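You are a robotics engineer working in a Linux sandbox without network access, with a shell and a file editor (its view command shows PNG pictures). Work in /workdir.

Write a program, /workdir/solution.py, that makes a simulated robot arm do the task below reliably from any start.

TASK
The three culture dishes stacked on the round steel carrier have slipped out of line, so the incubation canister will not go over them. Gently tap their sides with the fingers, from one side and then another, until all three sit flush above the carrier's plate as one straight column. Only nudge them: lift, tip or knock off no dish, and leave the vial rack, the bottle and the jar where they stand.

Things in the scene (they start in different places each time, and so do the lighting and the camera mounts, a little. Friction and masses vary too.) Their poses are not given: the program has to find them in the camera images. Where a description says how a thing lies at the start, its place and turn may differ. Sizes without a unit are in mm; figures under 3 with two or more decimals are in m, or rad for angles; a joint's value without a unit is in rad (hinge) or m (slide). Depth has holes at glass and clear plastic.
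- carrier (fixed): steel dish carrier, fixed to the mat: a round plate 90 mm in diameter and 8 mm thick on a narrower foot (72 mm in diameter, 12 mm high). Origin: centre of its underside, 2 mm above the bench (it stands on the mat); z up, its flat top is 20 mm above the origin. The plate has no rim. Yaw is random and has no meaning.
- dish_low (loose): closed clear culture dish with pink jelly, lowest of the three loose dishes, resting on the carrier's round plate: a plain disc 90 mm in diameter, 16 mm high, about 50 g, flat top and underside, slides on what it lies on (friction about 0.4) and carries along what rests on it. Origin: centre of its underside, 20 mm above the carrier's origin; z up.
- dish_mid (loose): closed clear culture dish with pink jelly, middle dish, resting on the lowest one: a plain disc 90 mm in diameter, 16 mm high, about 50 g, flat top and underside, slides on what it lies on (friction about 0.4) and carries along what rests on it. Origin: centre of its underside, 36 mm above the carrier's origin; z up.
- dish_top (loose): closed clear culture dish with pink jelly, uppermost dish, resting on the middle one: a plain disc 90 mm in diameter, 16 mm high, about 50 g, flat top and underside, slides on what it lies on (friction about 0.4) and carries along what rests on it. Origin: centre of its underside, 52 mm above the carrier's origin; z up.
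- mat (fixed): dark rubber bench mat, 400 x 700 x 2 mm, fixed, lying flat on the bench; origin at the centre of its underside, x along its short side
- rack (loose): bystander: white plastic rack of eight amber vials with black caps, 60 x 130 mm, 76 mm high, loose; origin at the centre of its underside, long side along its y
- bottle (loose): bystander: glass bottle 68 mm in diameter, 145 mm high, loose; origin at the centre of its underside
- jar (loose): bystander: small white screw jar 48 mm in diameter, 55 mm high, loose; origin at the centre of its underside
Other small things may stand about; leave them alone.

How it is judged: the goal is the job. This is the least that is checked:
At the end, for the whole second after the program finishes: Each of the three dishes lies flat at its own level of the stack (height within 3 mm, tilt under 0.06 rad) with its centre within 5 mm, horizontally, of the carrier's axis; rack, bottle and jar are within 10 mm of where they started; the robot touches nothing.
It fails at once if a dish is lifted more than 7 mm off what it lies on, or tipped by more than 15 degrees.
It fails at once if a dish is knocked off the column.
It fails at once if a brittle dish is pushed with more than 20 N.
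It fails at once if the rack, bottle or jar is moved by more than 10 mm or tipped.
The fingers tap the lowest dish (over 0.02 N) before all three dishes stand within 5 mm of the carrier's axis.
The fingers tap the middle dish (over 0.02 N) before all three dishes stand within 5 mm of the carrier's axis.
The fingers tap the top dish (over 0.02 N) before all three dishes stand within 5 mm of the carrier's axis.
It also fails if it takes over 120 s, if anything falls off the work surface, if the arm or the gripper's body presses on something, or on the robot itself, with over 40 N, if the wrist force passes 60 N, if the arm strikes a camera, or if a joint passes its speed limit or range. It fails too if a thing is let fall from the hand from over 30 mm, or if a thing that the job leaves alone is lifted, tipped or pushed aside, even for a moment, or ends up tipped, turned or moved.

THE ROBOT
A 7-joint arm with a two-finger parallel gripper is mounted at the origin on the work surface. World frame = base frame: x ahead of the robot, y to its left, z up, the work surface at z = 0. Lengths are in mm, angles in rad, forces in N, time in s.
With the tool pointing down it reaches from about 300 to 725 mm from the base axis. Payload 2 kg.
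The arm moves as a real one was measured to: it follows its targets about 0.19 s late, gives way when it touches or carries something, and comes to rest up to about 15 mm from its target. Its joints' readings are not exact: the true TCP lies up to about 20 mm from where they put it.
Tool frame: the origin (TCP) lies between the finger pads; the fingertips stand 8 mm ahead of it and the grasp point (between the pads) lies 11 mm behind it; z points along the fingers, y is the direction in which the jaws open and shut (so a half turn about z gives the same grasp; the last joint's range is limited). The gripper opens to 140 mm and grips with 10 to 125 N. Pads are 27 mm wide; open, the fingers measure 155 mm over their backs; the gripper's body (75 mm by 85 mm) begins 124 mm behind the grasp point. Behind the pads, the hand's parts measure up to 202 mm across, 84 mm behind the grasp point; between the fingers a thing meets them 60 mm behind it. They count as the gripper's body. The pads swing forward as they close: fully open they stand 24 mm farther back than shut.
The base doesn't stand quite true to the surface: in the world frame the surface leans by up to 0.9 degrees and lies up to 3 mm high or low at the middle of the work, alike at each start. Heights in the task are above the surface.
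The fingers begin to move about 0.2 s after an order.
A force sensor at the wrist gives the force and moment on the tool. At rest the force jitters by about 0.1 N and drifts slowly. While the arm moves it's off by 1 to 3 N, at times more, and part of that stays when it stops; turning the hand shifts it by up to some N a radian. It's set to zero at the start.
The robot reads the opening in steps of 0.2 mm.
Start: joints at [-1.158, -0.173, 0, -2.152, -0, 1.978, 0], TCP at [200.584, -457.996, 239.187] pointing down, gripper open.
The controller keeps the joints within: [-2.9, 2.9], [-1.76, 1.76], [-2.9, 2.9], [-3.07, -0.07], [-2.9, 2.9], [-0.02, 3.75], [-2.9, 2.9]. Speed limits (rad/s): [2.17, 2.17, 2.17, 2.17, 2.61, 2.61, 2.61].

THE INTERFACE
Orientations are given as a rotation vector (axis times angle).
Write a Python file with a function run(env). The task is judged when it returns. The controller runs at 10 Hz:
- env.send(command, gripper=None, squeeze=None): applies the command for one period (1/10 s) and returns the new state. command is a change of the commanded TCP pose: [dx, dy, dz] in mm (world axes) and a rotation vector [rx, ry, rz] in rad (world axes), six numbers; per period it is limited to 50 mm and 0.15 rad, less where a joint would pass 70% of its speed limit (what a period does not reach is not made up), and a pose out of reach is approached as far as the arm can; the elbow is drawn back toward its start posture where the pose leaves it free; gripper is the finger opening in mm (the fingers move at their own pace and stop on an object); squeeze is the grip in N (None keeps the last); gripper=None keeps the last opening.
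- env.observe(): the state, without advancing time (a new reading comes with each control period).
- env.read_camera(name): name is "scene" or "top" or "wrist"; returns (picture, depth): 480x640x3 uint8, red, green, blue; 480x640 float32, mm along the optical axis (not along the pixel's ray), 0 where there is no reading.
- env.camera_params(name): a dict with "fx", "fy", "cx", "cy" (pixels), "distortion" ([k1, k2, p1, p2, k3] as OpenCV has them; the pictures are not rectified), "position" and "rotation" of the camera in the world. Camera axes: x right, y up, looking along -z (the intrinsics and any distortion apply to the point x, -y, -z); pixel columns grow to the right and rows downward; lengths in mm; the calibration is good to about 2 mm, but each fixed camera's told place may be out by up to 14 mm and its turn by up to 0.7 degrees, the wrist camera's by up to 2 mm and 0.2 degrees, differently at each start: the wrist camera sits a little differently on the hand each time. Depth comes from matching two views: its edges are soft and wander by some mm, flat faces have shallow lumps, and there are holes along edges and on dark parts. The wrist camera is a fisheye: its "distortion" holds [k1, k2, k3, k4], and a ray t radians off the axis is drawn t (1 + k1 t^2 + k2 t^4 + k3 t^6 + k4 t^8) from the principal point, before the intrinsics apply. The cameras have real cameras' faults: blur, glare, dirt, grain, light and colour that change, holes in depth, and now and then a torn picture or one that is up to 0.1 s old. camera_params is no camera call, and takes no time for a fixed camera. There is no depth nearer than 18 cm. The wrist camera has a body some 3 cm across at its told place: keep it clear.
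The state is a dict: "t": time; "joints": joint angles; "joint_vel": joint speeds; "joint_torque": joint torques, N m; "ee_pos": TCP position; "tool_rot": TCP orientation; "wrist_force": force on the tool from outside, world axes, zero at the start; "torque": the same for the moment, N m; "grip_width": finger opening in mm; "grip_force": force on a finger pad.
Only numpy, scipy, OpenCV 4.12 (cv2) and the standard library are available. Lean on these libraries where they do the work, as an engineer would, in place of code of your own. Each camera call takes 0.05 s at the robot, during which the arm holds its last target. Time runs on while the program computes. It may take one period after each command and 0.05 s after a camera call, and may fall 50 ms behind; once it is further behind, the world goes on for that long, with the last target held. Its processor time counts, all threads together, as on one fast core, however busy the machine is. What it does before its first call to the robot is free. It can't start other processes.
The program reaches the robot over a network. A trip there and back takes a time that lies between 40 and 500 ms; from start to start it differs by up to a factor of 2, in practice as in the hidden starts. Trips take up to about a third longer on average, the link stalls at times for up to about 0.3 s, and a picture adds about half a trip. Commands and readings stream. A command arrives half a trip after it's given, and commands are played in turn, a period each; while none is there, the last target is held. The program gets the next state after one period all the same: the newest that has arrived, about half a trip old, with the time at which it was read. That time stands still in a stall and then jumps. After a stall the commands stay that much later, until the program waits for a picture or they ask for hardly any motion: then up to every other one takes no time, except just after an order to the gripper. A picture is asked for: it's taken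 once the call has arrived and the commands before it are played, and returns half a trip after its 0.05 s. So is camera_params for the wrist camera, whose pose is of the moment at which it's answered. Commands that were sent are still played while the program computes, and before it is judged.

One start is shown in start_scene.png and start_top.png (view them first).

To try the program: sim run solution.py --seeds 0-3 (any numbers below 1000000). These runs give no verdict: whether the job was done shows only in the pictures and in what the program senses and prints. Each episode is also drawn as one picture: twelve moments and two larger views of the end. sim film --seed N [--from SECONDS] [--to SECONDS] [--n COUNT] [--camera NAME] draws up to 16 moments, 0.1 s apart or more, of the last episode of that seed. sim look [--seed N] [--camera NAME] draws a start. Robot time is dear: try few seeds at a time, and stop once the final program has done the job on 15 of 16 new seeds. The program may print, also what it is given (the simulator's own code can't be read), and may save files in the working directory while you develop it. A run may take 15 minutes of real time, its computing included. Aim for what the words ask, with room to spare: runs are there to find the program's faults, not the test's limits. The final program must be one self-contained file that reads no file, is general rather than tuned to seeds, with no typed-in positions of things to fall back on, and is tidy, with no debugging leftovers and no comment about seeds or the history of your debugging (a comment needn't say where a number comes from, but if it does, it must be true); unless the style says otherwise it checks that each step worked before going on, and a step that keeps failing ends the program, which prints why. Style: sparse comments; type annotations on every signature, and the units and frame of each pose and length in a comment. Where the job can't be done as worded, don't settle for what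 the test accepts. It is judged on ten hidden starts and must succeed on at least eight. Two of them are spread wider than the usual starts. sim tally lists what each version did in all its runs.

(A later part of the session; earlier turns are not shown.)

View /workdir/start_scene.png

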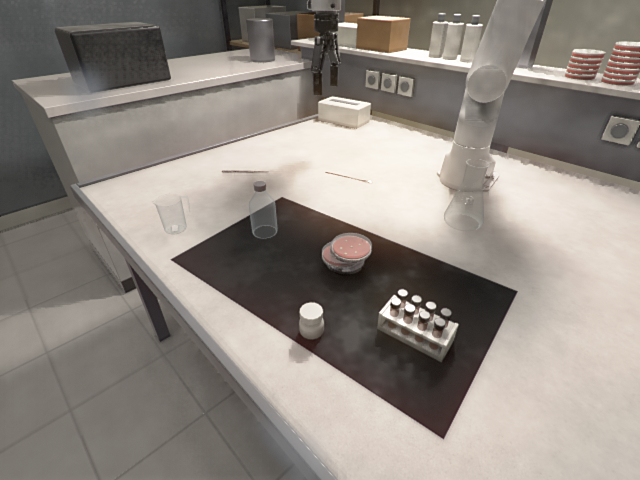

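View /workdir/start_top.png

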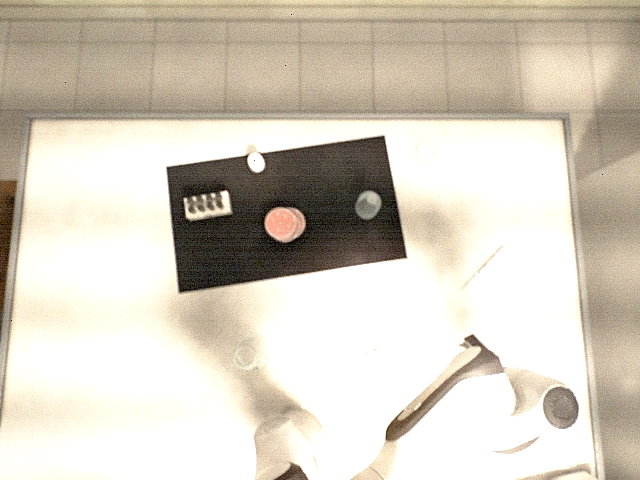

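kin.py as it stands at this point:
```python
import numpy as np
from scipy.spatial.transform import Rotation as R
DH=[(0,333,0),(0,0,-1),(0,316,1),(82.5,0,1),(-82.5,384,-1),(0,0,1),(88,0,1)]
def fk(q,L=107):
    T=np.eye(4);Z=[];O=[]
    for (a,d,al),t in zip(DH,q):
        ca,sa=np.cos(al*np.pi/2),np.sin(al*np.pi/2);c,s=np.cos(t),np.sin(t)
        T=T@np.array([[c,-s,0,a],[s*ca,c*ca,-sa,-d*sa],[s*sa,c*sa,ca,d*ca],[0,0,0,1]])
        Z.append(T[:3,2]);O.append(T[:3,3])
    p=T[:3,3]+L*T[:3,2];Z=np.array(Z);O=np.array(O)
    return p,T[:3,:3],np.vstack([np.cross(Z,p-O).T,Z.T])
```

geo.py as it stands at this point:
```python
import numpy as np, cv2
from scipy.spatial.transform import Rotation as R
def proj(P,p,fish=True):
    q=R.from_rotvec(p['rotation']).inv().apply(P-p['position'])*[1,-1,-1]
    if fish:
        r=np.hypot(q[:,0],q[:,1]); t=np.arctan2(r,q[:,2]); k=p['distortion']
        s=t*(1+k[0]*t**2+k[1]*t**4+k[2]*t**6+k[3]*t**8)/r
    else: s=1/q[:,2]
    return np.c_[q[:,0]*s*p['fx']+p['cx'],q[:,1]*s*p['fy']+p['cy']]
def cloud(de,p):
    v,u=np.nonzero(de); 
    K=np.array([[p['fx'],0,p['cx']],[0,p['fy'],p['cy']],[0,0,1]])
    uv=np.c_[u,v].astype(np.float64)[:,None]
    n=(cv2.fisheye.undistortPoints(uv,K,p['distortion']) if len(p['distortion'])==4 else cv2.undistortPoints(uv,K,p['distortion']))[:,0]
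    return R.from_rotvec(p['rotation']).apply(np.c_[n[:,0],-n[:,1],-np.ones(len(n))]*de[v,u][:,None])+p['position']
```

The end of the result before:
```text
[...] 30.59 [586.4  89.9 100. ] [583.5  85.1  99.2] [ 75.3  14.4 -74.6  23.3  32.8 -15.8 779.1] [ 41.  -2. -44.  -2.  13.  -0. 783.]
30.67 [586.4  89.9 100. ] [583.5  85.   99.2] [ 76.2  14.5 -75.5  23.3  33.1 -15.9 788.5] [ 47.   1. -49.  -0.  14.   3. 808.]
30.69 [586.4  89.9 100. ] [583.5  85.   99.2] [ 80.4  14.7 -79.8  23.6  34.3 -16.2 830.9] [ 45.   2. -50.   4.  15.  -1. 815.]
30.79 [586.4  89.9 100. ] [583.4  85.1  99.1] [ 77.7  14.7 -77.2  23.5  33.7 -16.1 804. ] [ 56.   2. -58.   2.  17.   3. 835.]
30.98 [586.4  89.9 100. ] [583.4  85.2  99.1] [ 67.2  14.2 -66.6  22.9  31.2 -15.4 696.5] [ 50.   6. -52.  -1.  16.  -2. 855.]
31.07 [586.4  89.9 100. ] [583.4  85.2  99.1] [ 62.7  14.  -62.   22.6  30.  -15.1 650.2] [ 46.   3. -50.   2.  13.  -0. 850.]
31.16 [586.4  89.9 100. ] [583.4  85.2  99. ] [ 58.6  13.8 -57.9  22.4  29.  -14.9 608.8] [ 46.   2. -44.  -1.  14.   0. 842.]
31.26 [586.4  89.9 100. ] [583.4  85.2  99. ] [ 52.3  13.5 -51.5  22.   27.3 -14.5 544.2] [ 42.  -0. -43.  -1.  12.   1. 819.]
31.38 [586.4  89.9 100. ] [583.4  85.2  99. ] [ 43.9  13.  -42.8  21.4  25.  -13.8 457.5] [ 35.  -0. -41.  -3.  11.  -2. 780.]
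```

```bash
cd /workdir; cat > v4.py <<'E'
import pickle,glob
from kin import *
np.set_printoptions(linewidth=220,suppress=True,precision=1)
L=342.9
q0=np.array([-1.158,-0.173,0,-2.152,0,1.978,0])
def cmdq(log,k):
    q=q0.copy();Q=[]
    for c,r,o in log:
        for it in range(3):
            p,M,J=fk(q,L); e=np.r_[c-p,(R.from_rotvec(r)*R.from_matrix(M).inv()).as_rotvec()]
            P=np.linalg.pinv(J); q=q+P@e+(it==0)*k*(np.eye(7)-P@J)@(q0-q)
        Q.append(q)
    return np.array(Q)
for f in sorted(glob.glob('data/a_*')):
    shots,log=pickle.load(open(f,'rb'))
    t=np.array([o['t'] for c,r,o in log]); q=np.array([o['joints'] for c,r,o in log]); v=np.array([o['joint_vel'] for c,r,o in log])
    gaps=np.nonzero(np.diff(t)>.8)[0]+1
    for k in (0.02,.1,.5):
        Q=cmdq(log,k); print(f,k)
        for g in gaps: print(((Q[g-1]-q[g])*1000).round(),q[g].round(3)*1000 if k==.5 else '')
E
python3 v4.py
```

```text
data/a_424_123.pkl 0.02
[-438.  -76.  386.   24.  172.  -30. -137.] 
[-567.  -83.  565.    1.  199.  -12. -142.] 
[-639.  -60.  650.   -0.  172.    1. -117.] 
[-570. -112.  599.    5.  336.  -63. -238.] 
[-585.  -10.  588.   20.  149.  -16. -130.] 
[-527.  -40.  529.   -5.  162.  -25. -142.] 
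[-837. -108.  847.   24.  319.  -30. -218.] 
[-930. -129.  929.   32.  317.  -61. -217.] 
[-919. -171.  903.    5.  369.  -69. -301.] 
data/a_424_123.pkl 0.1
[-405.  -66.  358.   23.  155.  -25. -123.] 
[-519.  -71.  518.   -0.  175.   -7. -124.] 
[-586.  -50.  597.   -1.  150.    4. -101.] 
[-529.  -99.  556.    3.  308.  -55. -216.] 
[-613.  -13.  616.   20.  158.  -17. -137.] 
[-541.  -42.  543.   -5.  167.  -26. -146.] 
[-876. -124.  886.   26.  345.  -36. -237.] 
[-995. -163.  991.   35.  365.  -74. -253.] 
[-985. -206.  965.    9.  418.  -86. -338.] 
data/a_424_123.pkl 0.5
[-401.  -65.  355.   23.  154.  -25. -122.] [  -28.  -380.   276. -2342.   122.  1963.   174.]
[-506.  -68.  505.   -1.  169.   -6. -120.] [   95.  -228.   181. -2501.    72.  2262.   219.]
[-578.  -49.  589.   -1.  147.    4.  -99.] [  157.  -157.   123. -2545.    47.  2376.   238.]
[-522.  -97.  550.    2.  303.  -54. -213.] [  231.  -335.    94. -2706.    47.  2374.   276.]
[-625.  -14.  629.   20.  162.  -17. -140.] [  381.  -190.   -98. -2559.   -16.  2374. -1256.]
[-537.  -41.  538.   -5.  165.  -26. -145.] [  280.  -210.  -108. -2559.   -22.  2355. -1362.]
[-915. -143.  925.   28.  375.  -44. -259.] [  174.  -190.   105. -2554.    15.  2355.  1822.]
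[-1064.  -211.  1057.    40.   430.   -94.  -301.] [  271.  -159.   113. -2500.    15.  2353.  1928.]
[-999. -214.  978.   10.  429.  -90. -346.] [  256.  -210.    27. -2498.    15.  2291.  1862.]
data/a_560_-3.pkl 0.02
[-334.   16.  339.   28.  -22.  -27.   11.] 
[-418.    7.  431.   -8.  -83.    9.   69.] 
[-451.   23.  464.   -4. -133.    8.  103.] 
[-510.  -22.  513.  -20.   17.   18.   -3.] 
[-582.   49.  597.   26. -144.  -33.   84.] 
[-609.   36.  627.   20. -127.  -31.   75.] 
[-460.   13.  472.    0.  -83.   -2.   78.] 
[-447.    6.  458.   10.  -85.  -27.   76.] 
[-458.    1.  467.    6.  -60.  -24.   29.] 
data/a_560_-3.pkl 0.1
[-321.   16.  326.   28.  -22.  -27.   11.] 
[-396.    5.  409.   -8.  -79.    9.   66.] 
[-426.   20.  439.   -5. -126.    9.   98.] 
[-499.  -22.  502.  -20.   16.   18.   -3.] 
[-608.   53.  624.   27. -153.  -34.   90.] 
[-631.   39.  649.   20. -133.  -32.   80.] 
[-470.   14.  483.    0.  -86.   -2.   80.] 
[-458.    6.  469.   10.  -88.  -27.   77.] 
[-486.    2.  495.    6.  -65.  -24.   33.] 
data/a_560_-3.pkl 0.5
[-315.   16.  320.   28.  -22.  -27.   11.] [ -264.    -6.   254. -1970.    17.  1977.   -13.]
[-389.    4.  401.   -8.  -77.    9.   65.] [ -158.   122.   151. -2101.    -5.  2206.   -13.]
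[-420.   19.  433.   -5. -124.    9.   97.] [ -104.   171.    96. -2140.    -5.  2297.   -13.]
[-507.  -22.  509.  -20.   17.   18.   -3.] [  -77.     7.    67. -2330.    -5.  2320.   -13.]
[-620.   55.  636.   27. -157.  -34.   93.] [  -61.   138.    55. -2163.    -5.  2314. -1556.]
[-629.   39.  647.   20. -132.  -32.   79.] [  -98.   138.     0. -2138.    -5.  2287. -1648.]
[-472.   14.  484.    0.  -86.   -2.   80.] [   57.   150.   -67. -2138.    -1.  2287.  1544.]
[-460.    6.  471.   10.  -88.  -27.   78.] [   93.   150.   -11. -2131.    -1.  2287.  1637.]
[-491.    3.  500.    6.  -66.  -24.   33.] [   31.   118.   -37. -2115.    -1.  2239.  1577.]
data/a_586_89.pkl 0.02
[-395.   40.  424.   30.  -74.  -31.   55.] 
[-456.   29.  486.   -7. -150.    0.  111.] 
[-473.   43.  501.   -2. -191.   -2.  138.] 
[-559.   -1.  567.  -21.  -56.   16.   59.] 
[-634.   93.  672.   33. -251.  -52.  154.] 
[-674.   57.  710.   11. -210.  -45.  133.] 
[-442.   25.  464.   20. -136.  -15.  110.] 
[-410.   32.  437.   28. -150.  -30.  114.] 
[-417.    3.  437.    2. -120.  -23.   63.] 
data/a_586_89.pkl 0.1
[-343.   34.  369.   29.  -64.  -30.   48.] 
[-399.   20.  425.   -7. -129.    3.   96.] 
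[-420.   33.  444.   -3. -166.    2.  121.] 
[-537.   -3.  545.  -21.  -52.   16.   57.] 
[-622.   90.  659.   32. -244.  -51.  149.] 
[-660.   53.  695.   11. -204.  -44.  128.] 
[-457.   27.  480.   20. -142.  -15.  113.] 
[-415.   33.  443.   28. -152.  -30.  115.] 
[-446.    6.  468.    2. -129.  -24.   69.] 
data/a_586_89.pkl 0.5
[-325.   33.  350.   29.  -61.  -30.   46.] [ -104.    99.   264. -1843.   -20.  1951.   162.]
[-389.   18.  414.   -7. -125.    3.   94.] [    5.   217.   152. -1974.   -27.  2172.   162.]
[-413.   31.  437.   -3. -163.    2.  119.] [   59.   260.    95. -2014.   -27.  2260.   162.]
[-556.   -2.  564.  -21.  -55.   16.   59.] [   96.   100.    71. -2212.   -23.  2294.   167.]
[-621.   90.  658.   32. -244.  -50.  149.] [   78.   227.    77. -2038.   -23.  2278. -1386.]
[-657.   53.  691.   11. -202.  -44.  127.] [   44.   222.    25. -2031.   -23.  2262. -1475.]
[-459.   27.  482.   20. -143.  -15.  114.] [  243.   230.   -96. -2031.    19.  2262.  1692.]
[-412.   33.  440.   28. -151.  -30.  115.] [  268.   240.   -38. -1992.    19.  2241.  1778.]
[-451.    6.  473.    2. -130.  -24.   70.] [  193.   213.   -42. -1984.    19.  2203.  1728.]
```

```bash
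cd /workdir; cat > v5.py <<'E'
import pickle,glob
from kin import *
np.set_printoptions(linewidth=220,suppress=True,precision=1)
L=342.9
for f in sorted(glob.glob('data/a_*')):
    shots,log=pickle.load(open(f,'rb'))
    t=np.array([o['t'] for c,r,o in log]); q=np.array([o['joints'] for c,r,o in log])
    gaps=np.nonzero(np.diff(t)>.8)[0]+1
    for g in gaps:
        c,r,_=log[g-1]; o=log[g][2]
        p,M,J=fk(q[g],L); e=np.r_[c-p,(R.from_rotvec(r)*R.from_matrix(M).inv()).as_rotvec()]
        print((np.linalg.pinv(J)@e*1000).round(),((q[g]-q[g-9])*1000).round())
for c,r,o in log[-100::3]:
        p,M,J=fk(o['joints'],L); e=np.r_[c-p,(R.from_rotvec(r)*R.from_matrix(M).inv()).as_rotvec()]
        print(c,(np.linalg.pinv(J)@e*1000).round(),((o['joints']-q[-100])*1000),o['joint_torque'])
print([(round(o['t'],2),o['grip_width']) for c,r,o in log[-130:-95]])
E
python3 v5.py
```

```text
[ -4.  12.   8.  16. -12.   6.  17.] [ 296.  189. -104.  130.  -76.   33.   98.]
[ -2.  -6.   7.  -6. -14.  14.  20.] [ 121.  151.  -93. -159.  -49.  296.   44.]
[ -2.  -2.   6.  -5. -17.  16.  22.] [ 62.  71. -59. -44. -25. 115.  19.]
[  1. -20.   4.  -9.   1. -13.  14.] [  74. -179.  -28. -161.    0.   -2.   38.]
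[ -1.  12.  -1.  18.  -9. -11. -13.] [   2.   43.   -8.   42.   -1.    0. -358.]
[ -2. -20.  -0.  -7. -12. -19. -11.] [-101.  -20.  -11.    0.   -6.  -19. -106.]
[ 2. 13.  2. 14. 12.  9. 11.] [  5.   1.  -7.   0.   1.   0. 365.]
[  2.  10.   2.  22.   8. -23.  12.] [ 97.  32.   8.  54.  -0.  -2. 106.]
[  0. -20.  -1.  -9.  -8. -14. -15.] [-10. -29. -23.  -0.   0. -25. -28.]
[  2.  14.   2.  28. -19. -27.   8.] [268. 195. -95. 198. -60.  -1.   0.]
[  4. -13.  -0.  -9. -15.  11.  20.] [ 106.  128. -103. -130.  -22.  228.    0.]
[  5.  -6.  -2.  -6. -15.  14.  21.] [ 54.  49. -55. -40.   0.  92.  -0.]
[  1. -20.   1. -21.   7.  18.   4.] [  28. -164.  -30. -189.   -0.   23.   -0.]
[  0.  11.   1.  24.  -5. -26. -13.] [   1.   42.   -0.   54.    0.  -11. -370.]
[ -1.   4.   3.  18.   5. -25. -17.] [-37.   0. -54.  25.  -0. -26. -92.]
[ 0.  0.  2. -0. 14.  1. 10.] [  5.   0.  -5.  -0.   1.  -0. 377.]
[  1. -10.  -0.   9.   3. -25.  13.] [36.  0. 56.  7. -0. -0. 93.]
[ -2. -10.   1.   6.   6. -22. -18.] [-16. -10.   1.   2.   0. -11. -17.]
[  4.  13.   1.  28. -12. -28.  12.] [ 269.  190. -135.  212.  -68.  -28.   23.]
[  4. -15.  -1. -10.  -9.  11.  15.] [ 109.  118. -113. -131.   -7.  221.   -0.]
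[ 3. -6. -1. -7. -4. 14. 11.] [ 54.  44. -57. -40.   0.  87.  -0.]
[  1. -20.   2. -22.  16.  18.   8.] [  37. -161.  -24. -198.    4.   35.    5.]
[ -1.  12.   1.  26.  -0. -26. -15.] [ -10.   41.    7.   57.   -0.  -18. -368.]
[ -4. -12.   5.   5.  16. -26. -22.] [-35.  -5. -52.   7.   0. -16. -89.]
[ -0.  10.   1.  18.  10. -10.  10.] [  1.   0.   0.  -0.   3.  -0. 455.]
[  4.  12.  -2.  26.  -7. -24.  18.] [ 25.  10.  57.  39.  -0. -20.  86.]
[ -0. -13.  -1.   1.  -9. -20. -12.] [-12.  -7.   9.   0.  -0.  -7.  -6.]
[586.4  89.9 130. ] [-25. -36. -15.  -2.  -4. -40. -50.] [0. 0. 0. 0. 0. 0. 0.] [ -1.1 -41.1  -1.2  24.1  -0.1   2.   -0.4]
[586.4  89.9 130. ] [  0. -13.   1.   1.  -7. -20. -14.] [-34.2 -21.6  -7.6   0.3   0.  -20.1 -34.3] [  0.5 -39.2   0.6  23.4  -0.    2.   -0.4]
[586.4  89.9 130. ] [  0. -13.   1.   1.  -7. -20. -14.] [-34.2 -21.6  -7.5   0.3   0.  -20.7 -34.3] [  0.3 -39.2   0.7  23.4  -0.1   2.   -0.4]
[586.4  89.9 130. ] [ -0. -13.   0.   1.  -7. -20. -14.] [-34.2 -21.6  -6.1   0.3   0.  -20.7 -34.3] [ -0.1 -39.2   0.6  23.4  -0.1   2.   -0.4]
[587.7  89.9 130. ] [ -1.  -9.  -1.   6.  -9. -21. -13.] [-40.2 -21.6   1.4   0.3   0.  -20.7 -34.3] [ -0.4 -39.2   0.7  23.4  -0.2   2.   -0.3]
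[588.4  89.9 130. ] [ -1.  -7.  -1.   9.  -9. -22. -13.] [-40.2 -21.6   1.4   0.3   0.  -20.7 -34.3] [ -0.3 -39.2   0.7  23.4  -0.2   2.   -0.3]
[588.4  89.9 130. ] [ -1.  -7.  -1.   9.  -9. -22. -13.] [-41.7 -21.6   2.8   0.3   0.  -20.7 -34.3] [ -0.4 -39.1   0.7  23.6  -0.2   2.   -0.3]
[589.7  89.9 130. ] [ -1.  -4.  -1.  14. -10. -24. -13.] [-44.8 -21.6   5.7   0.3   0.  -20.7 -34.3] [ -0.3 -39.    0.7  23.8  -0.3   2.   -0.3]
[590.4  89.9 130. ] [ -1.  -2.  -1.  17. -10. -24. -13.] [-47.6 -21.6   8.5   0.3   0.  -20.7 -34.3] [ -0.4 -39.    0.7  23.8  -0.3   2.   -0.3]
[590.4  89.9 130. ] [ -1.  -2.  -1.  17. -11. -24. -12.] [-49.6 -21.6  10.5   0.3   0.  -20.7 -34.3] [ -0.4 -39.    0.8  23.9  -0.3   2.   -0.3]
[591.7  89.9 130. ] [ -1.   2.  -1.  21. -11. -26. -12.] [-51.7 -21.6  12.4   0.9   0.  -20.7 -34.3] [ -0.3 -38.7   0.8  24.   -0.4   2.   -0.3]
[592.4  89.9 130. ] [ -1.   4.  -1.  23. -12. -27. -12.] [-53.7 -21.6  14.3   1.7   0.  -20.7 -34.3] [ -0.3 -38.7   0.8  24.   -0.4   2.   -0.3]
[592.4  89.9 130. ] [ -0.   4.  -1.  23. -12. -27. -12.] [-55.6 -21.6  16.3   2.   -0.1 -20.8 -34.3] [ -0.4 -38.5   0.8  24.1  -0.4   2.   -0.3]
[593.7  89.9 130. ] [ -0.   7.  -1.  26. -12. -27. -12.] [-57.2 -21.6  17.6   4.1  -0.4 -22.1 -34.3] [ -0.3 -38.2   0.8  24.   -0.4   2.   -0.3]
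[594.4  89.9 130. ] [ -0.   9.  -1.  28. -12. -27. -12.] [-58.7 -21.6  19.    5.   -0.7 -22.8 -34.3] [ -0.3 -38.2   0.8  24.   -0.4   2.   -0.3]
[594.4  89.9 130. ] [ -0.   9.  -1.  27. -12. -26. -12.] [-60.4 -21.6  20.6   5.8  -1.2 -23.4 -34.3] [ -0.4 -38.    0.8  24.1  -0.4   2.   -0.3]
[593.1  89.9 130. ] [  0.   6.  -1.  19. -12. -23. -11.] [-61.7 -21.6  21.6   8.2  -1.4 -25.  -34.3] [ -0.3 -37.7   0.9  24.   -0.4   2.   -0.3]
[592.4  89.9 130. ] [  0.   4.  -1.  16. -12. -22. -11.] [-62.5 -21.6  22.4   8.5  -1.6 -25.3 -34.3] [ -0.3 -37.7   0.8  24.1  -0.4   2.   -0.3]
[592.4  89.9 130. ] [  0.   4.  -1.  16. -12. -22. -11.] [-63.4 -21.6  23.5   8.5  -1.8 -25.5 -34.3] [ -0.3 -37.9   0.9  23.8  -0.4   2.   -0.3]
[591.1  89.9 130. ] [  0.   0.  -1.  11. -12. -20. -10.] [-63.8 -21.6  24.1   8.5  -2.  -25.8 -34.3] [ -0.4 -37.9   0.9  23.7  -0.4   2.   -0.3]
[590.4  89.9 130. ] [  0.  -2.  -1.   8. -12. -19. -10.] [-64.4 -21.6  24.8   8.5  -2.1 -25.9 -34.3] [ -0.3 -37.9   0.9  23.7  -0.4   2.   -0.3]
[590.4  89.9 130. ] [  0.  -2.  -1.   8. -12. -19. -10.] [-65.1 -21.6  25.7   8.5  -2.3 -26.1 -34.3] [ -0.3 -38.1   0.9  23.4  -0.4   2.   -0.3]
[589.1  89.9 130. ] [  1.  -5.  -1.   3. -12. -17.  -9.] [-65.3 -21.6  26.2   8.5  -2.4 -26.4 -34.3] [ -0.4 -38.2   0.9  23.3  -0.4   2.   -0.3]
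[588.4  89.9 130. ] [  1.  -7.  -1.   1. -13. -16.  -9.] [-65.6 -21.6  26.5   8.5  -2.5 -26.5 -34.3] [ -0.4 -38.1   0.9  23.3  -0.4   2.   -0.3]
[588.4  89.9 130. ] [  1.  -7.  -1.   1. -13. -16.  -9.] [-66.  -21.6  27.    8.5  -2.6 -26.6 -34.3] [ -0.3 -38.2   0.9  23.2  -0.4   2.   -0.3]
[587.1  89.9 130. ] [  1. -11.  -1.  -4. -13. -14.  -8.] [-66.1 -21.6  27.4   8.5  -2.6 -27.  -34.3] [ -0.4 -38.4   0.9  22.9  -0.4   2.   -0.3]
[586.4  89.9 130. ] [  1. -13.  -1.  -7. -13. -13.  -8.] [-66.4 -21.6  27.8   8.5  -2.7 -27.1 -34.3] [ -0.4 -38.4   0.9  22.9  -0.4   2.   -0.3]
[586.4  89.9 130. ] [  1. -13.  -1.  -7. -13. -13.  -8.] [-66.6 -21.6  28.1   8.5  -2.7 -27.2 -34.3] [ -0.3 -38.4   0.9  22.9  -0.4   2.   -0.3]
[585.1  89.9 130. ] [  1. -16.  -1. -12. -13. -12.  -8.] [-66.7 -21.6  28.4   8.5  -2.8 -27.5 -34.3] [ -0.3 -38.6   0.9  22.6  -0.4   2.   -0.2]
[584.4  89.9 130. ] [  1. -18.  -1. -15. -13. -11.  -7.] [-66.7 -21.6  28.6   8.5  -2.8 -27.7 -34.3] [ -0.4 -38.6   0.9  22.5  -0.4   2.   -0.2]
[584.4  89.9 130. ] [  1. -18.  -1. -15. -13. -10.  -7.] [-66.9 -21.6  28.8   8.5  -2.8 -27.8 -34.3] [ -0.3 -38.6   0.9  22.4  -0.4   2.   -0.2]
[583.1  89.9 130. ] [  1. -22.  -1. -19. -13.  -9.  -7.] [-66.9 -21.6  29.1   7.6  -2.8 -27.8 -34.3] [ -0.3 -38.9   0.9  22.4  -0.4   2.   -0.2]
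[582.4  89.9 130. ] [  1. -24.  -1. -21. -13.  -8.  -7.] [-66.9 -21.6  29.3   6.8  -2.9 -27.8 -34.3] [ -0.3 -39.    0.9  22.4  -0.4   2.   -0.2]
[582.4  89.9 130. ] [  1. -24.  -1. -21. -13.  -8.  -7.] [-67.  -21.6  29.3   6.5  -2.9 -27.8 -34.3] [ -0.3 -39.1   0.9  22.3  -0.4   2.   -0.2]
[(31.53, 140.097), (31.63, 140.097), (31.73, 140.097), (31.82, 140.097), (31.82, 140.097), (32.06, 140.097), (32.16, 140.097), (33.98, 140.097), (34.08, 140.097), (34.14, 140.097), (34.14, 140.097), (34.23, 140.097), (34.33, 140.097), (34.58, 140.097), (34.63, 140.097), (34.73, 140.097), (34.85, 140.097), (34.95, 140.097), (35.08, 140.097), (35.17, 140.097), (36.92, 140.097), (37.01, 140.097), (37.11, 140.097), (37.25, 140.097), (37.35, 140.097), (37.45, 140.097), (37.55, 140.097), (37.62, 128.037), (37.63, 126.027), (37.73, 101.103), (37.83, 92.058), (38.02, 92.058), (38.16, 92.058), (38.26, 92.058), (38.27, 92.058)]
```

```bash
cd /workdir; cat > v6.py <<'E'
import cv2,numpy as np,pickle,glob
from geo import *
rows=[]
for k,f in enumerate(sorted(glob.glob('data/a_*'))):
    shots,log=pickle.load(open(f,'rb'))
    x,y=map(float,f[7:-4].split('_'))
    r=[];r2=[]
    for i,(n,(im,de),p,o) in enumerate(shots):
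        if i not in (0,2,3,4,6,8): continue
        P=cloud(de,p); d=np.hypot(P[:,0]-x,P[:,1]-y); Q=P[(d>70)&(d<170)&(abs(P[:,2])<30)]
        for _ in range(4):
            A=np.c_[Q[:,0]-x,Q[:,1]-y,np.ones(len(Q))]; c=np.linalg.lstsq(A,Q[:,2],rcond=None)[0]; e=A@c-Q[:,2]; Q=Q[abs(e)<2.5*e.std()]
        h=P[:,2]-np.c_[P[:,0]-x,P[:,1]-y,np.ones(len(P))]@c
        H=np.zeros(de.shape); H[de>0]=h+5
        D=cv2.applyColorMap((H*7).clip(0,255).astype(np.uint8),cv2.COLORMAP_JET); D[de==0]=0
        u,v=proj(np.array([[x,y,45]]),p,n=='wrist')[0].astype(int); h=45 if n=='scene' else 90
        c=im[v-h:v+h,u-h:u+h,::-1].astype(np.float32); c=(c/np.percentile(c,99.5)).clip(0,1)**.7*255
        r.append(cv2.resize(c.astype(np.uint8),(300,300),interpolation=cv2.INTER_CUBIC))
        r2.append(cv2.resize(D[v-h:v+h,u-h:u+h],(300,300),interpolation=0))
    rows+=[np.hstack(r),np.hstack(r2)]
cv2.imwrite('m.png',np.vstack(rows))
E
python3 v6.py
```

View /workdir/m.png

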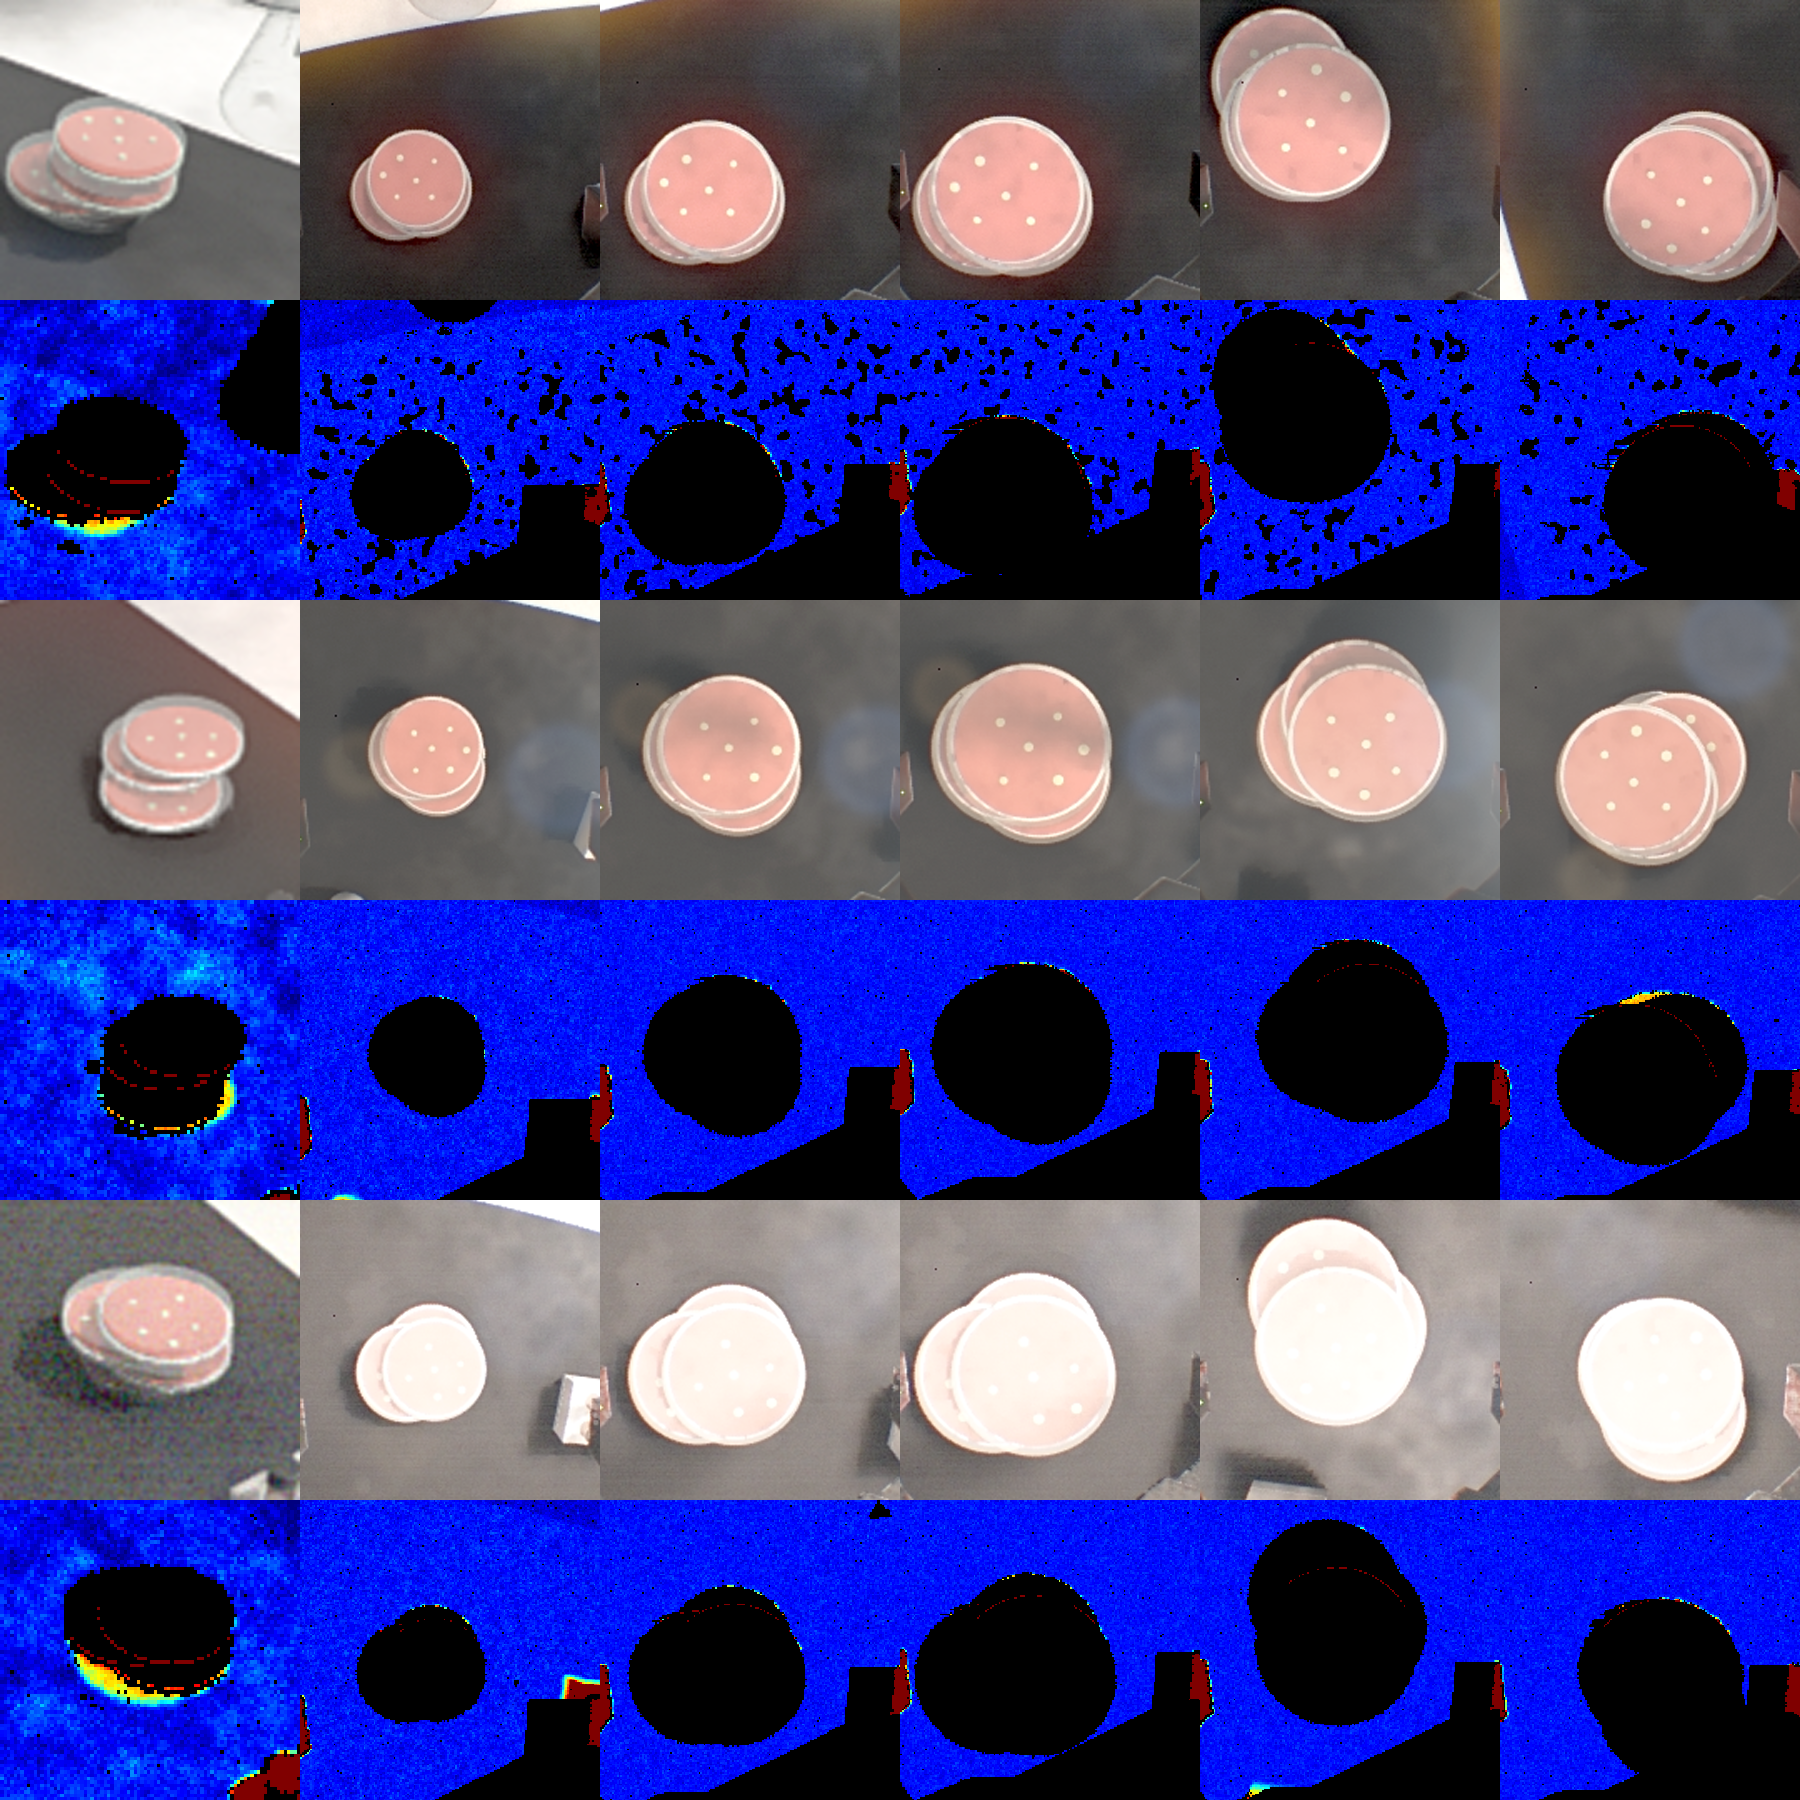

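```bash
cd /workdir; cat > solution.py <<'E'
"""Tap three stacked culture dishes into one column above their carrier plate.

The open hand straddles the stack, fingertips level with the fixed plate. The pads come in until
they stand just over a dish's width apart, nudging whatever sticks out without ever gripping it,
and then tap the column against the plate's edge from one side and from the other. This is
repeated from other directions until the column is straight.

Lengths are in mm, angles in rad, forces in N. "World" is the robot's base frame as the joints
report it. The "mat frame" has its origin on the mat's top near the stack and z normal to the mat.
"""
from __future__ import annotations

import itertools
from dataclasses import dataclass
from typing import Any

import cv2
import numpy as np
from scipy.optimize import least_squares
from scipy.spatial.transform import Rotation

Array = np.ndarray

DISH_RADIUS = 45.0  # mm, also the plate's
DISH_HEIGHT = 16.0  # mm
DISH_LEVELS = np.array([20.0, 36.0, 52.0])  # mm, undersides in the mat frame
STACK_TOP = 68.0  # mm, mat frame


class StepFailed(Exception):
    """A step did not work and the job cannot go on."""


@dataclass
class Frame:
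    """A pose in the world: origin in mm, and rotation."""

    origin: Array
    rot: Rotation

    def to_world(self, points: Array) -> Array:
        return self.rot.apply(points) + self.origin

    def to_local(self, points: Array) -> Array:
        return self.rot.inv().apply(points - self.origin)


@dataclass
class View:
    """A picture with its depth (mm along the optical axis) and the camera's world pose."""

    picture: Array
    depth: Array
    lens: dict[str, Any]
    pose: Frame

    def rays(self, pixels: Array) -> Array:
        """World directions through (column, row) pixels, scaled to 1 mm of depth."""
        lens = self.lens
        matrix = np.array([[lens["fx"], 0, lens["cx"]], [0, lens["fy"], lens["cy"]], [0, 0, 1]])
        coeffs = np.asarray(lens["distortion"], float)
        undistort = cv2.fisheye.undistortPoints if len(coeffs) == 4 else cv2.undistortPoints
        flat = undistort(pixels.astype(float).reshape(-1, 1, 2), matrix, coeffs)[:, 0]
        return self.pose.rot.apply(np.c_[flat[:, 0], -flat[:, 1], -np.ones(len(flat))])

    def cloud(self, stride: int) -> Array:
        """World points (mm) of the pixels that have depth."""
        pixels = np.argwhere(self.depth[::stride, ::stride] > 0)[:, ::-1] * stride
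        return self.pose.origin + self.rays(pixels) * self.depth[pixels[:, 1], pixels[:, 0], None]

    def on_level(self, pixels: Array, frame: Frame, height: float) -> Array:
        """Where the pixels' rays meet z = height (mm) of a frame, as xy (mm) in that frame."""
        eye = frame.to_local(self.pose.origin)
        rays = frame.rot.inv().apply(self.rays(pixels))
        return eye[:2] + rays[:, :2] * (height - eye[2]) / rays[:, 2:]


def fit_mat(cloud: Array, near: Array) -> Frame:
    """The mat frame with its origin at world xy `near` (mm), from world points (mm)."""
    reach = np.linalg.norm(cloud[:, :2] - near, axis=1)
    points = cloud[(reach < 170) & (np.abs(cloud[:, 2]) < 45)]
    if len(points) < 200:
        raise StepFailed("too little depth on the mat round the stack")
    terms = np.c_[points[:, :2] - near, np.ones(len(points))]
    keep = np.ones(len(points), bool)
    for _ in range(6):
        plane = np.linalg.lstsq(terms[keep], points[keep, 2], rcond=None)[0]
        misfit = np.abs(terms @ plane - points[:, 2])
        keep = misfit <= 3.5 * np.median(misfit)
    return Frame(np.r_[near, plane[2]], Rotation.from_rotvec([plane[1], -plane[0], 0]))


def disc(radius: float) -> Array:
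    size = 2 * int(round(radius)) + 1
    return cv2.getStructuringElement(cv2.MORPH_ELLIPSE, (size, size))


def find_stack(view: View) -> Array:
    """World xy (mm) of the stack in an overhead view: a bright, pink hole in depth on dark ground."""
    radius = DISH_RADIUS * view.lens["fx"] / (view.pose.origin[2] - STACK_TOP)
    red, green, _ = cv2.split(view.picture.astype(np.float32))
    hole = (view.depth == 0).astype(np.float32)
    inner = disc(radius).astype(np.float32)
    ring = disc(2.2 * radius).astype(np.float32)
    cv2.circle(ring, (len(ring) // 2,) * 2, int(1.6 * radius), 0, -1)
    score = (cv2.filter2D(hole * (red + 2 * (red - green)), -1, inner / inner.sum())
             - cv2.filter2D(red + 2 * (red - green), -1, ring / ring.sum()))
    pixels = np.argwhere((score > 25) & (cv2.filter2D(hole, -1, inner / inner.sum()) > 0.7))[:, ::-1]
    if len(pixels) == 0:
        raise StepFailed("no stack of dishes in the overhead picture")
    places = view.on_level(pixels, Frame(np.zeros(3), Rotation.identity()), DISH_LEVELS[2])
    reach = np.linalg.norm(places, axis=1)
    merit = score[pixels[:, 1], pixels[:, 0]] * ((reach > 280) & (reach < 780))
    if merit.max() <= 0:
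        raise StepFailed("the stack of dishes is out of reach")
    best = np.linalg.norm(places - places[merit.argmax()], axis=1) < DISH_RADIUS
    return places[best & (merit > 0.8 * merit.max())].mean(axis=0)


def stack_outline(view: View, mat: Frame) -> Array:
    """Outline pixels of the stack that stands near the mat frame's origin."""
    rows, cols = np.mgrid[0:480:4, 0:640:4].reshape(2, -1)
    central = np.hypot(cols - view.lens["cx"], rows - view.lens["cy"]) < 0.8 * view.lens["fx"]
    pixels = np.c_[cols, rows][central]
    reach = np.linalg.norm(view.on_level(pixels, mat, DISH_LEVELS[2]), axis=1)
    red = cv2.GaussianBlur(view.picture[..., 0], (0, 0), 0.8)
    samples = red[pixels[:, 1], pixels[:, 0]]
    bright, dark = np.percentile(samples[reach < 40], 60), np.median(samples[(reach > 75) & (reach < 115)])
    hole = cv2.dilate(cv2.medianBlur((view.depth == 0).astype(np.uint8), 5), disc(2))
    mask = cv2.morphologyEx(hole * (red > dark + 0.3 * (bright - dark)), cv2.MORPH_CLOSE, disc(1))
    mask = cv2.morphologyEx(mask, cv2.MORPH_OPEN, disc(5))
    middle = tuple(float(v) for v in pixels[reach.argmin()])
    contours = cv2.findContours(mask, cv2.RETR_EXTERNAL, cv2.CHAIN_APPROX_NONE)[0]
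    if not contours:
        raise StepFailed("no stack of dishes in the wrist picture")
    return max(contours, key=lambda c: cv2.pointPolygonTest(c, middle, True))[::3, 0]


def fit_dishes(view: View, mat: Frame) -> Array:
    """Centres (mm, mat frame xy) of the low, middle and top dish that explain the stack's outline."""
    outline = stack_outline(view, mat)
    bottoms = np.array([view.on_level(outline, mat, z) for z in DISH_LEVELS])
    spans = np.array([view.on_level(outline, mat, z + DISH_HEIGHT) for z in DISH_LEVELS]) - bottoms

    def misfit(params: Array) -> Array:
        centres = params.reshape(3, 1, 2)
        along = np.clip(((centres - bottoms) * spans).sum(2) / ((spans ** 2).sum(2) + 1e-9), 0, 1)
        gaps = np.linalg.norm(bottoms + along[..., None] * spans - centres, axis=2) - DISH_RADIUS
        return np.r_[gaps.min(axis=0), 0.05 * (centres - centres.mean(axis=0)).ravel()]

    middle = bottoms[1].mean(axis=0)
    fits = []
    for turn, sense in itertools.product(np.arange(6) * np.pi / 3, (1, -1)):
        angles = turn + sense * np.arange(3) * 2 * np.pi / 3
        start = middle + 10 * np.c_[np.cos(angles), np.sin(angles)]
        fits.append(least_squares(misfit, start.ravel(), loss="soft_l1", max_nfev=15, ftol=1e-3))
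    best = min(fits, key=lambda fit: fit.cost)
    error = np.percentile(np.abs(best.fun[:len(outline)]), 85)
    fit_dishes.err = error
    if error > 2.5:
        raise StepFailed(f"the outline misses three stacked dishes by {error:.1f} mm")
    return best.x.reshape(3, 2)
E
cat > v7.py <<'E'
import pickle,glob,time
from solution import *
np.set_printoptions(linewidth=220,suppress=True,precision=1)
for k,f in enumerate(sorted(glob.glob('data/a_*'))):
    shots,log=pickle.load(open(f,'rb'))
    near=None
    for i,(n,(im,de),p,o) in enumerate(shots):
        v=View(im,de,p,Frame(p['position'],Rotation.from_rotvec(p['rotation'])))
        t=time.process_time()
        if n=='top': near=find_stack(v); print(near,time.process_time()-t)
        if n=='wrist':
            mat=fit_mat(v.cloud(4),near)
            try:
                c=fit_dishes(v,mat); print(i,mat.origin[2].round(1),c.mean(0),(c-c.mean(0)).ravel(),round(fit_dishes.err,2),round(time.process_time()-t,2))
                if i==2: near=near+c.mean(0)
            except StepFailed as e: print(e)
E
OMP_NUM_THREADS=1 python3 v7.py
```

```text
[428.1 121. ] 0.046823956
2 8.0 [ 30.7 -35.9] [  9.6 -15.7   0.6  10.5 -10.3   5.2] 0.6 0.06
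3 9.6 [-1.4  4.5] [  9.8 -15.8   0.7  10.7 -10.5   5.2] 0.45 0.06
4 9.2 [-4.   4.8] [ 11.6 -14.3  -6.5   3.7  -5.1  10.7] 0.67 0.06
the outline misses three stacked dishes by 9.5 mm
6 9.1 [-0.4  8.4] [  9.6 -16.    0.6  10.8 -10.2   5.2] 0.47 0.07
7 8.4 [-0.6  6.2] [  9.8 -15.6   0.5  10.7 -10.3   4.9] 0.72 0.07
8 9.2 [-3.9 10.6] [  2.9   6.1   7.4  -9.4 -10.3   3.3] 0.79 0.06
9 9.5 [-10.7   8.8] [ -9.6 -12.1   2.8  -2.8   6.8  14.9] 2.14 0.07
10 9.2 [-6.   9.1] [  2.5   6.6   5.2 -10.1  -7.8   3.5] 1.93 0.06
[564.8  -3.7] 0.036854708000000014
2 8.2 [  0.  -20.6] [ 14.1   6.5  -3.8  -9.7 -10.2   3.2] 0.6 0.05
3 8.3 [-1.2  3.3] [ 13.9   6.8  -3.8  -9.9 -10.1   3.1] 0.46 0.05
4 8.3 [-1.7  4.7] [ 14.    7.   -3.9  -9.8 -10.    2.8] 0.53 0.05
5 9.3 [-4.6  5.8] [ 2.9  6.   0.  -9.9 -2.9  3.9] 1.44 0.06
6 8.6 [-2.5  6.2] [ 14.    7.   -3.8  -9.8 -10.2   2.8] 0.39 0.06
7 7.6 [-2.6  4.9] [ 13.9   6.8  -3.8  -9.4 -10.1   2.6] 0.56 0.06
8 8.6 [-1.9  4.6] [ 13.9   7.2  -4.4 -10.3  -9.6   3.1] 0.58 0.06
9 9.4 [-1.7  5.3] [ 14.    6.9  -4.4 -10.   -9.6   3.1] 0.79 0.07
10 8.6 [-1.6  3.9] [ 14.    7.2  -4.2 -10.2  -9.7   3. ] 0.61 0.06
[589.9  82.4] 0.03587337800000001
2 9.7 [  7.8 -19.7] [ -9.3   6.2   7.6 -16.8   1.8  10.6] 0.75 0.06
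3 10.2 [-2.1  4.2] [ -9.3   6.1   7.8 -16.8   1.5  10.7] 0.49 0.06
4 10.3 [-2.7  5.8] [ -9.3   6.3   7.6 -16.8   1.7  10.5] 0.44 0.07
5 11.5 [-2.3  4.8] [ 15.6 -20.5 -11.9   8.2  -3.7  12.2] 2.26 0.07
6 10.4 [-3.3  6.5] [ -9.1   5.5   7.7 -16.9   1.4  11.4] 0.57 0.07
7 9.5 [-3.8  6.2] [ -9.5   4.8   8.2 -16.6   1.3  11.8] 1.09 0.08
8 10.4 [-3.7  5.9] [ -9.    6.3   7.4 -17.    1.6  10.7] 0.5 0.07
the outline misses three stacked dishes by 3.5 mm
the outline misses three stacked dishes by 4.6 mm
```

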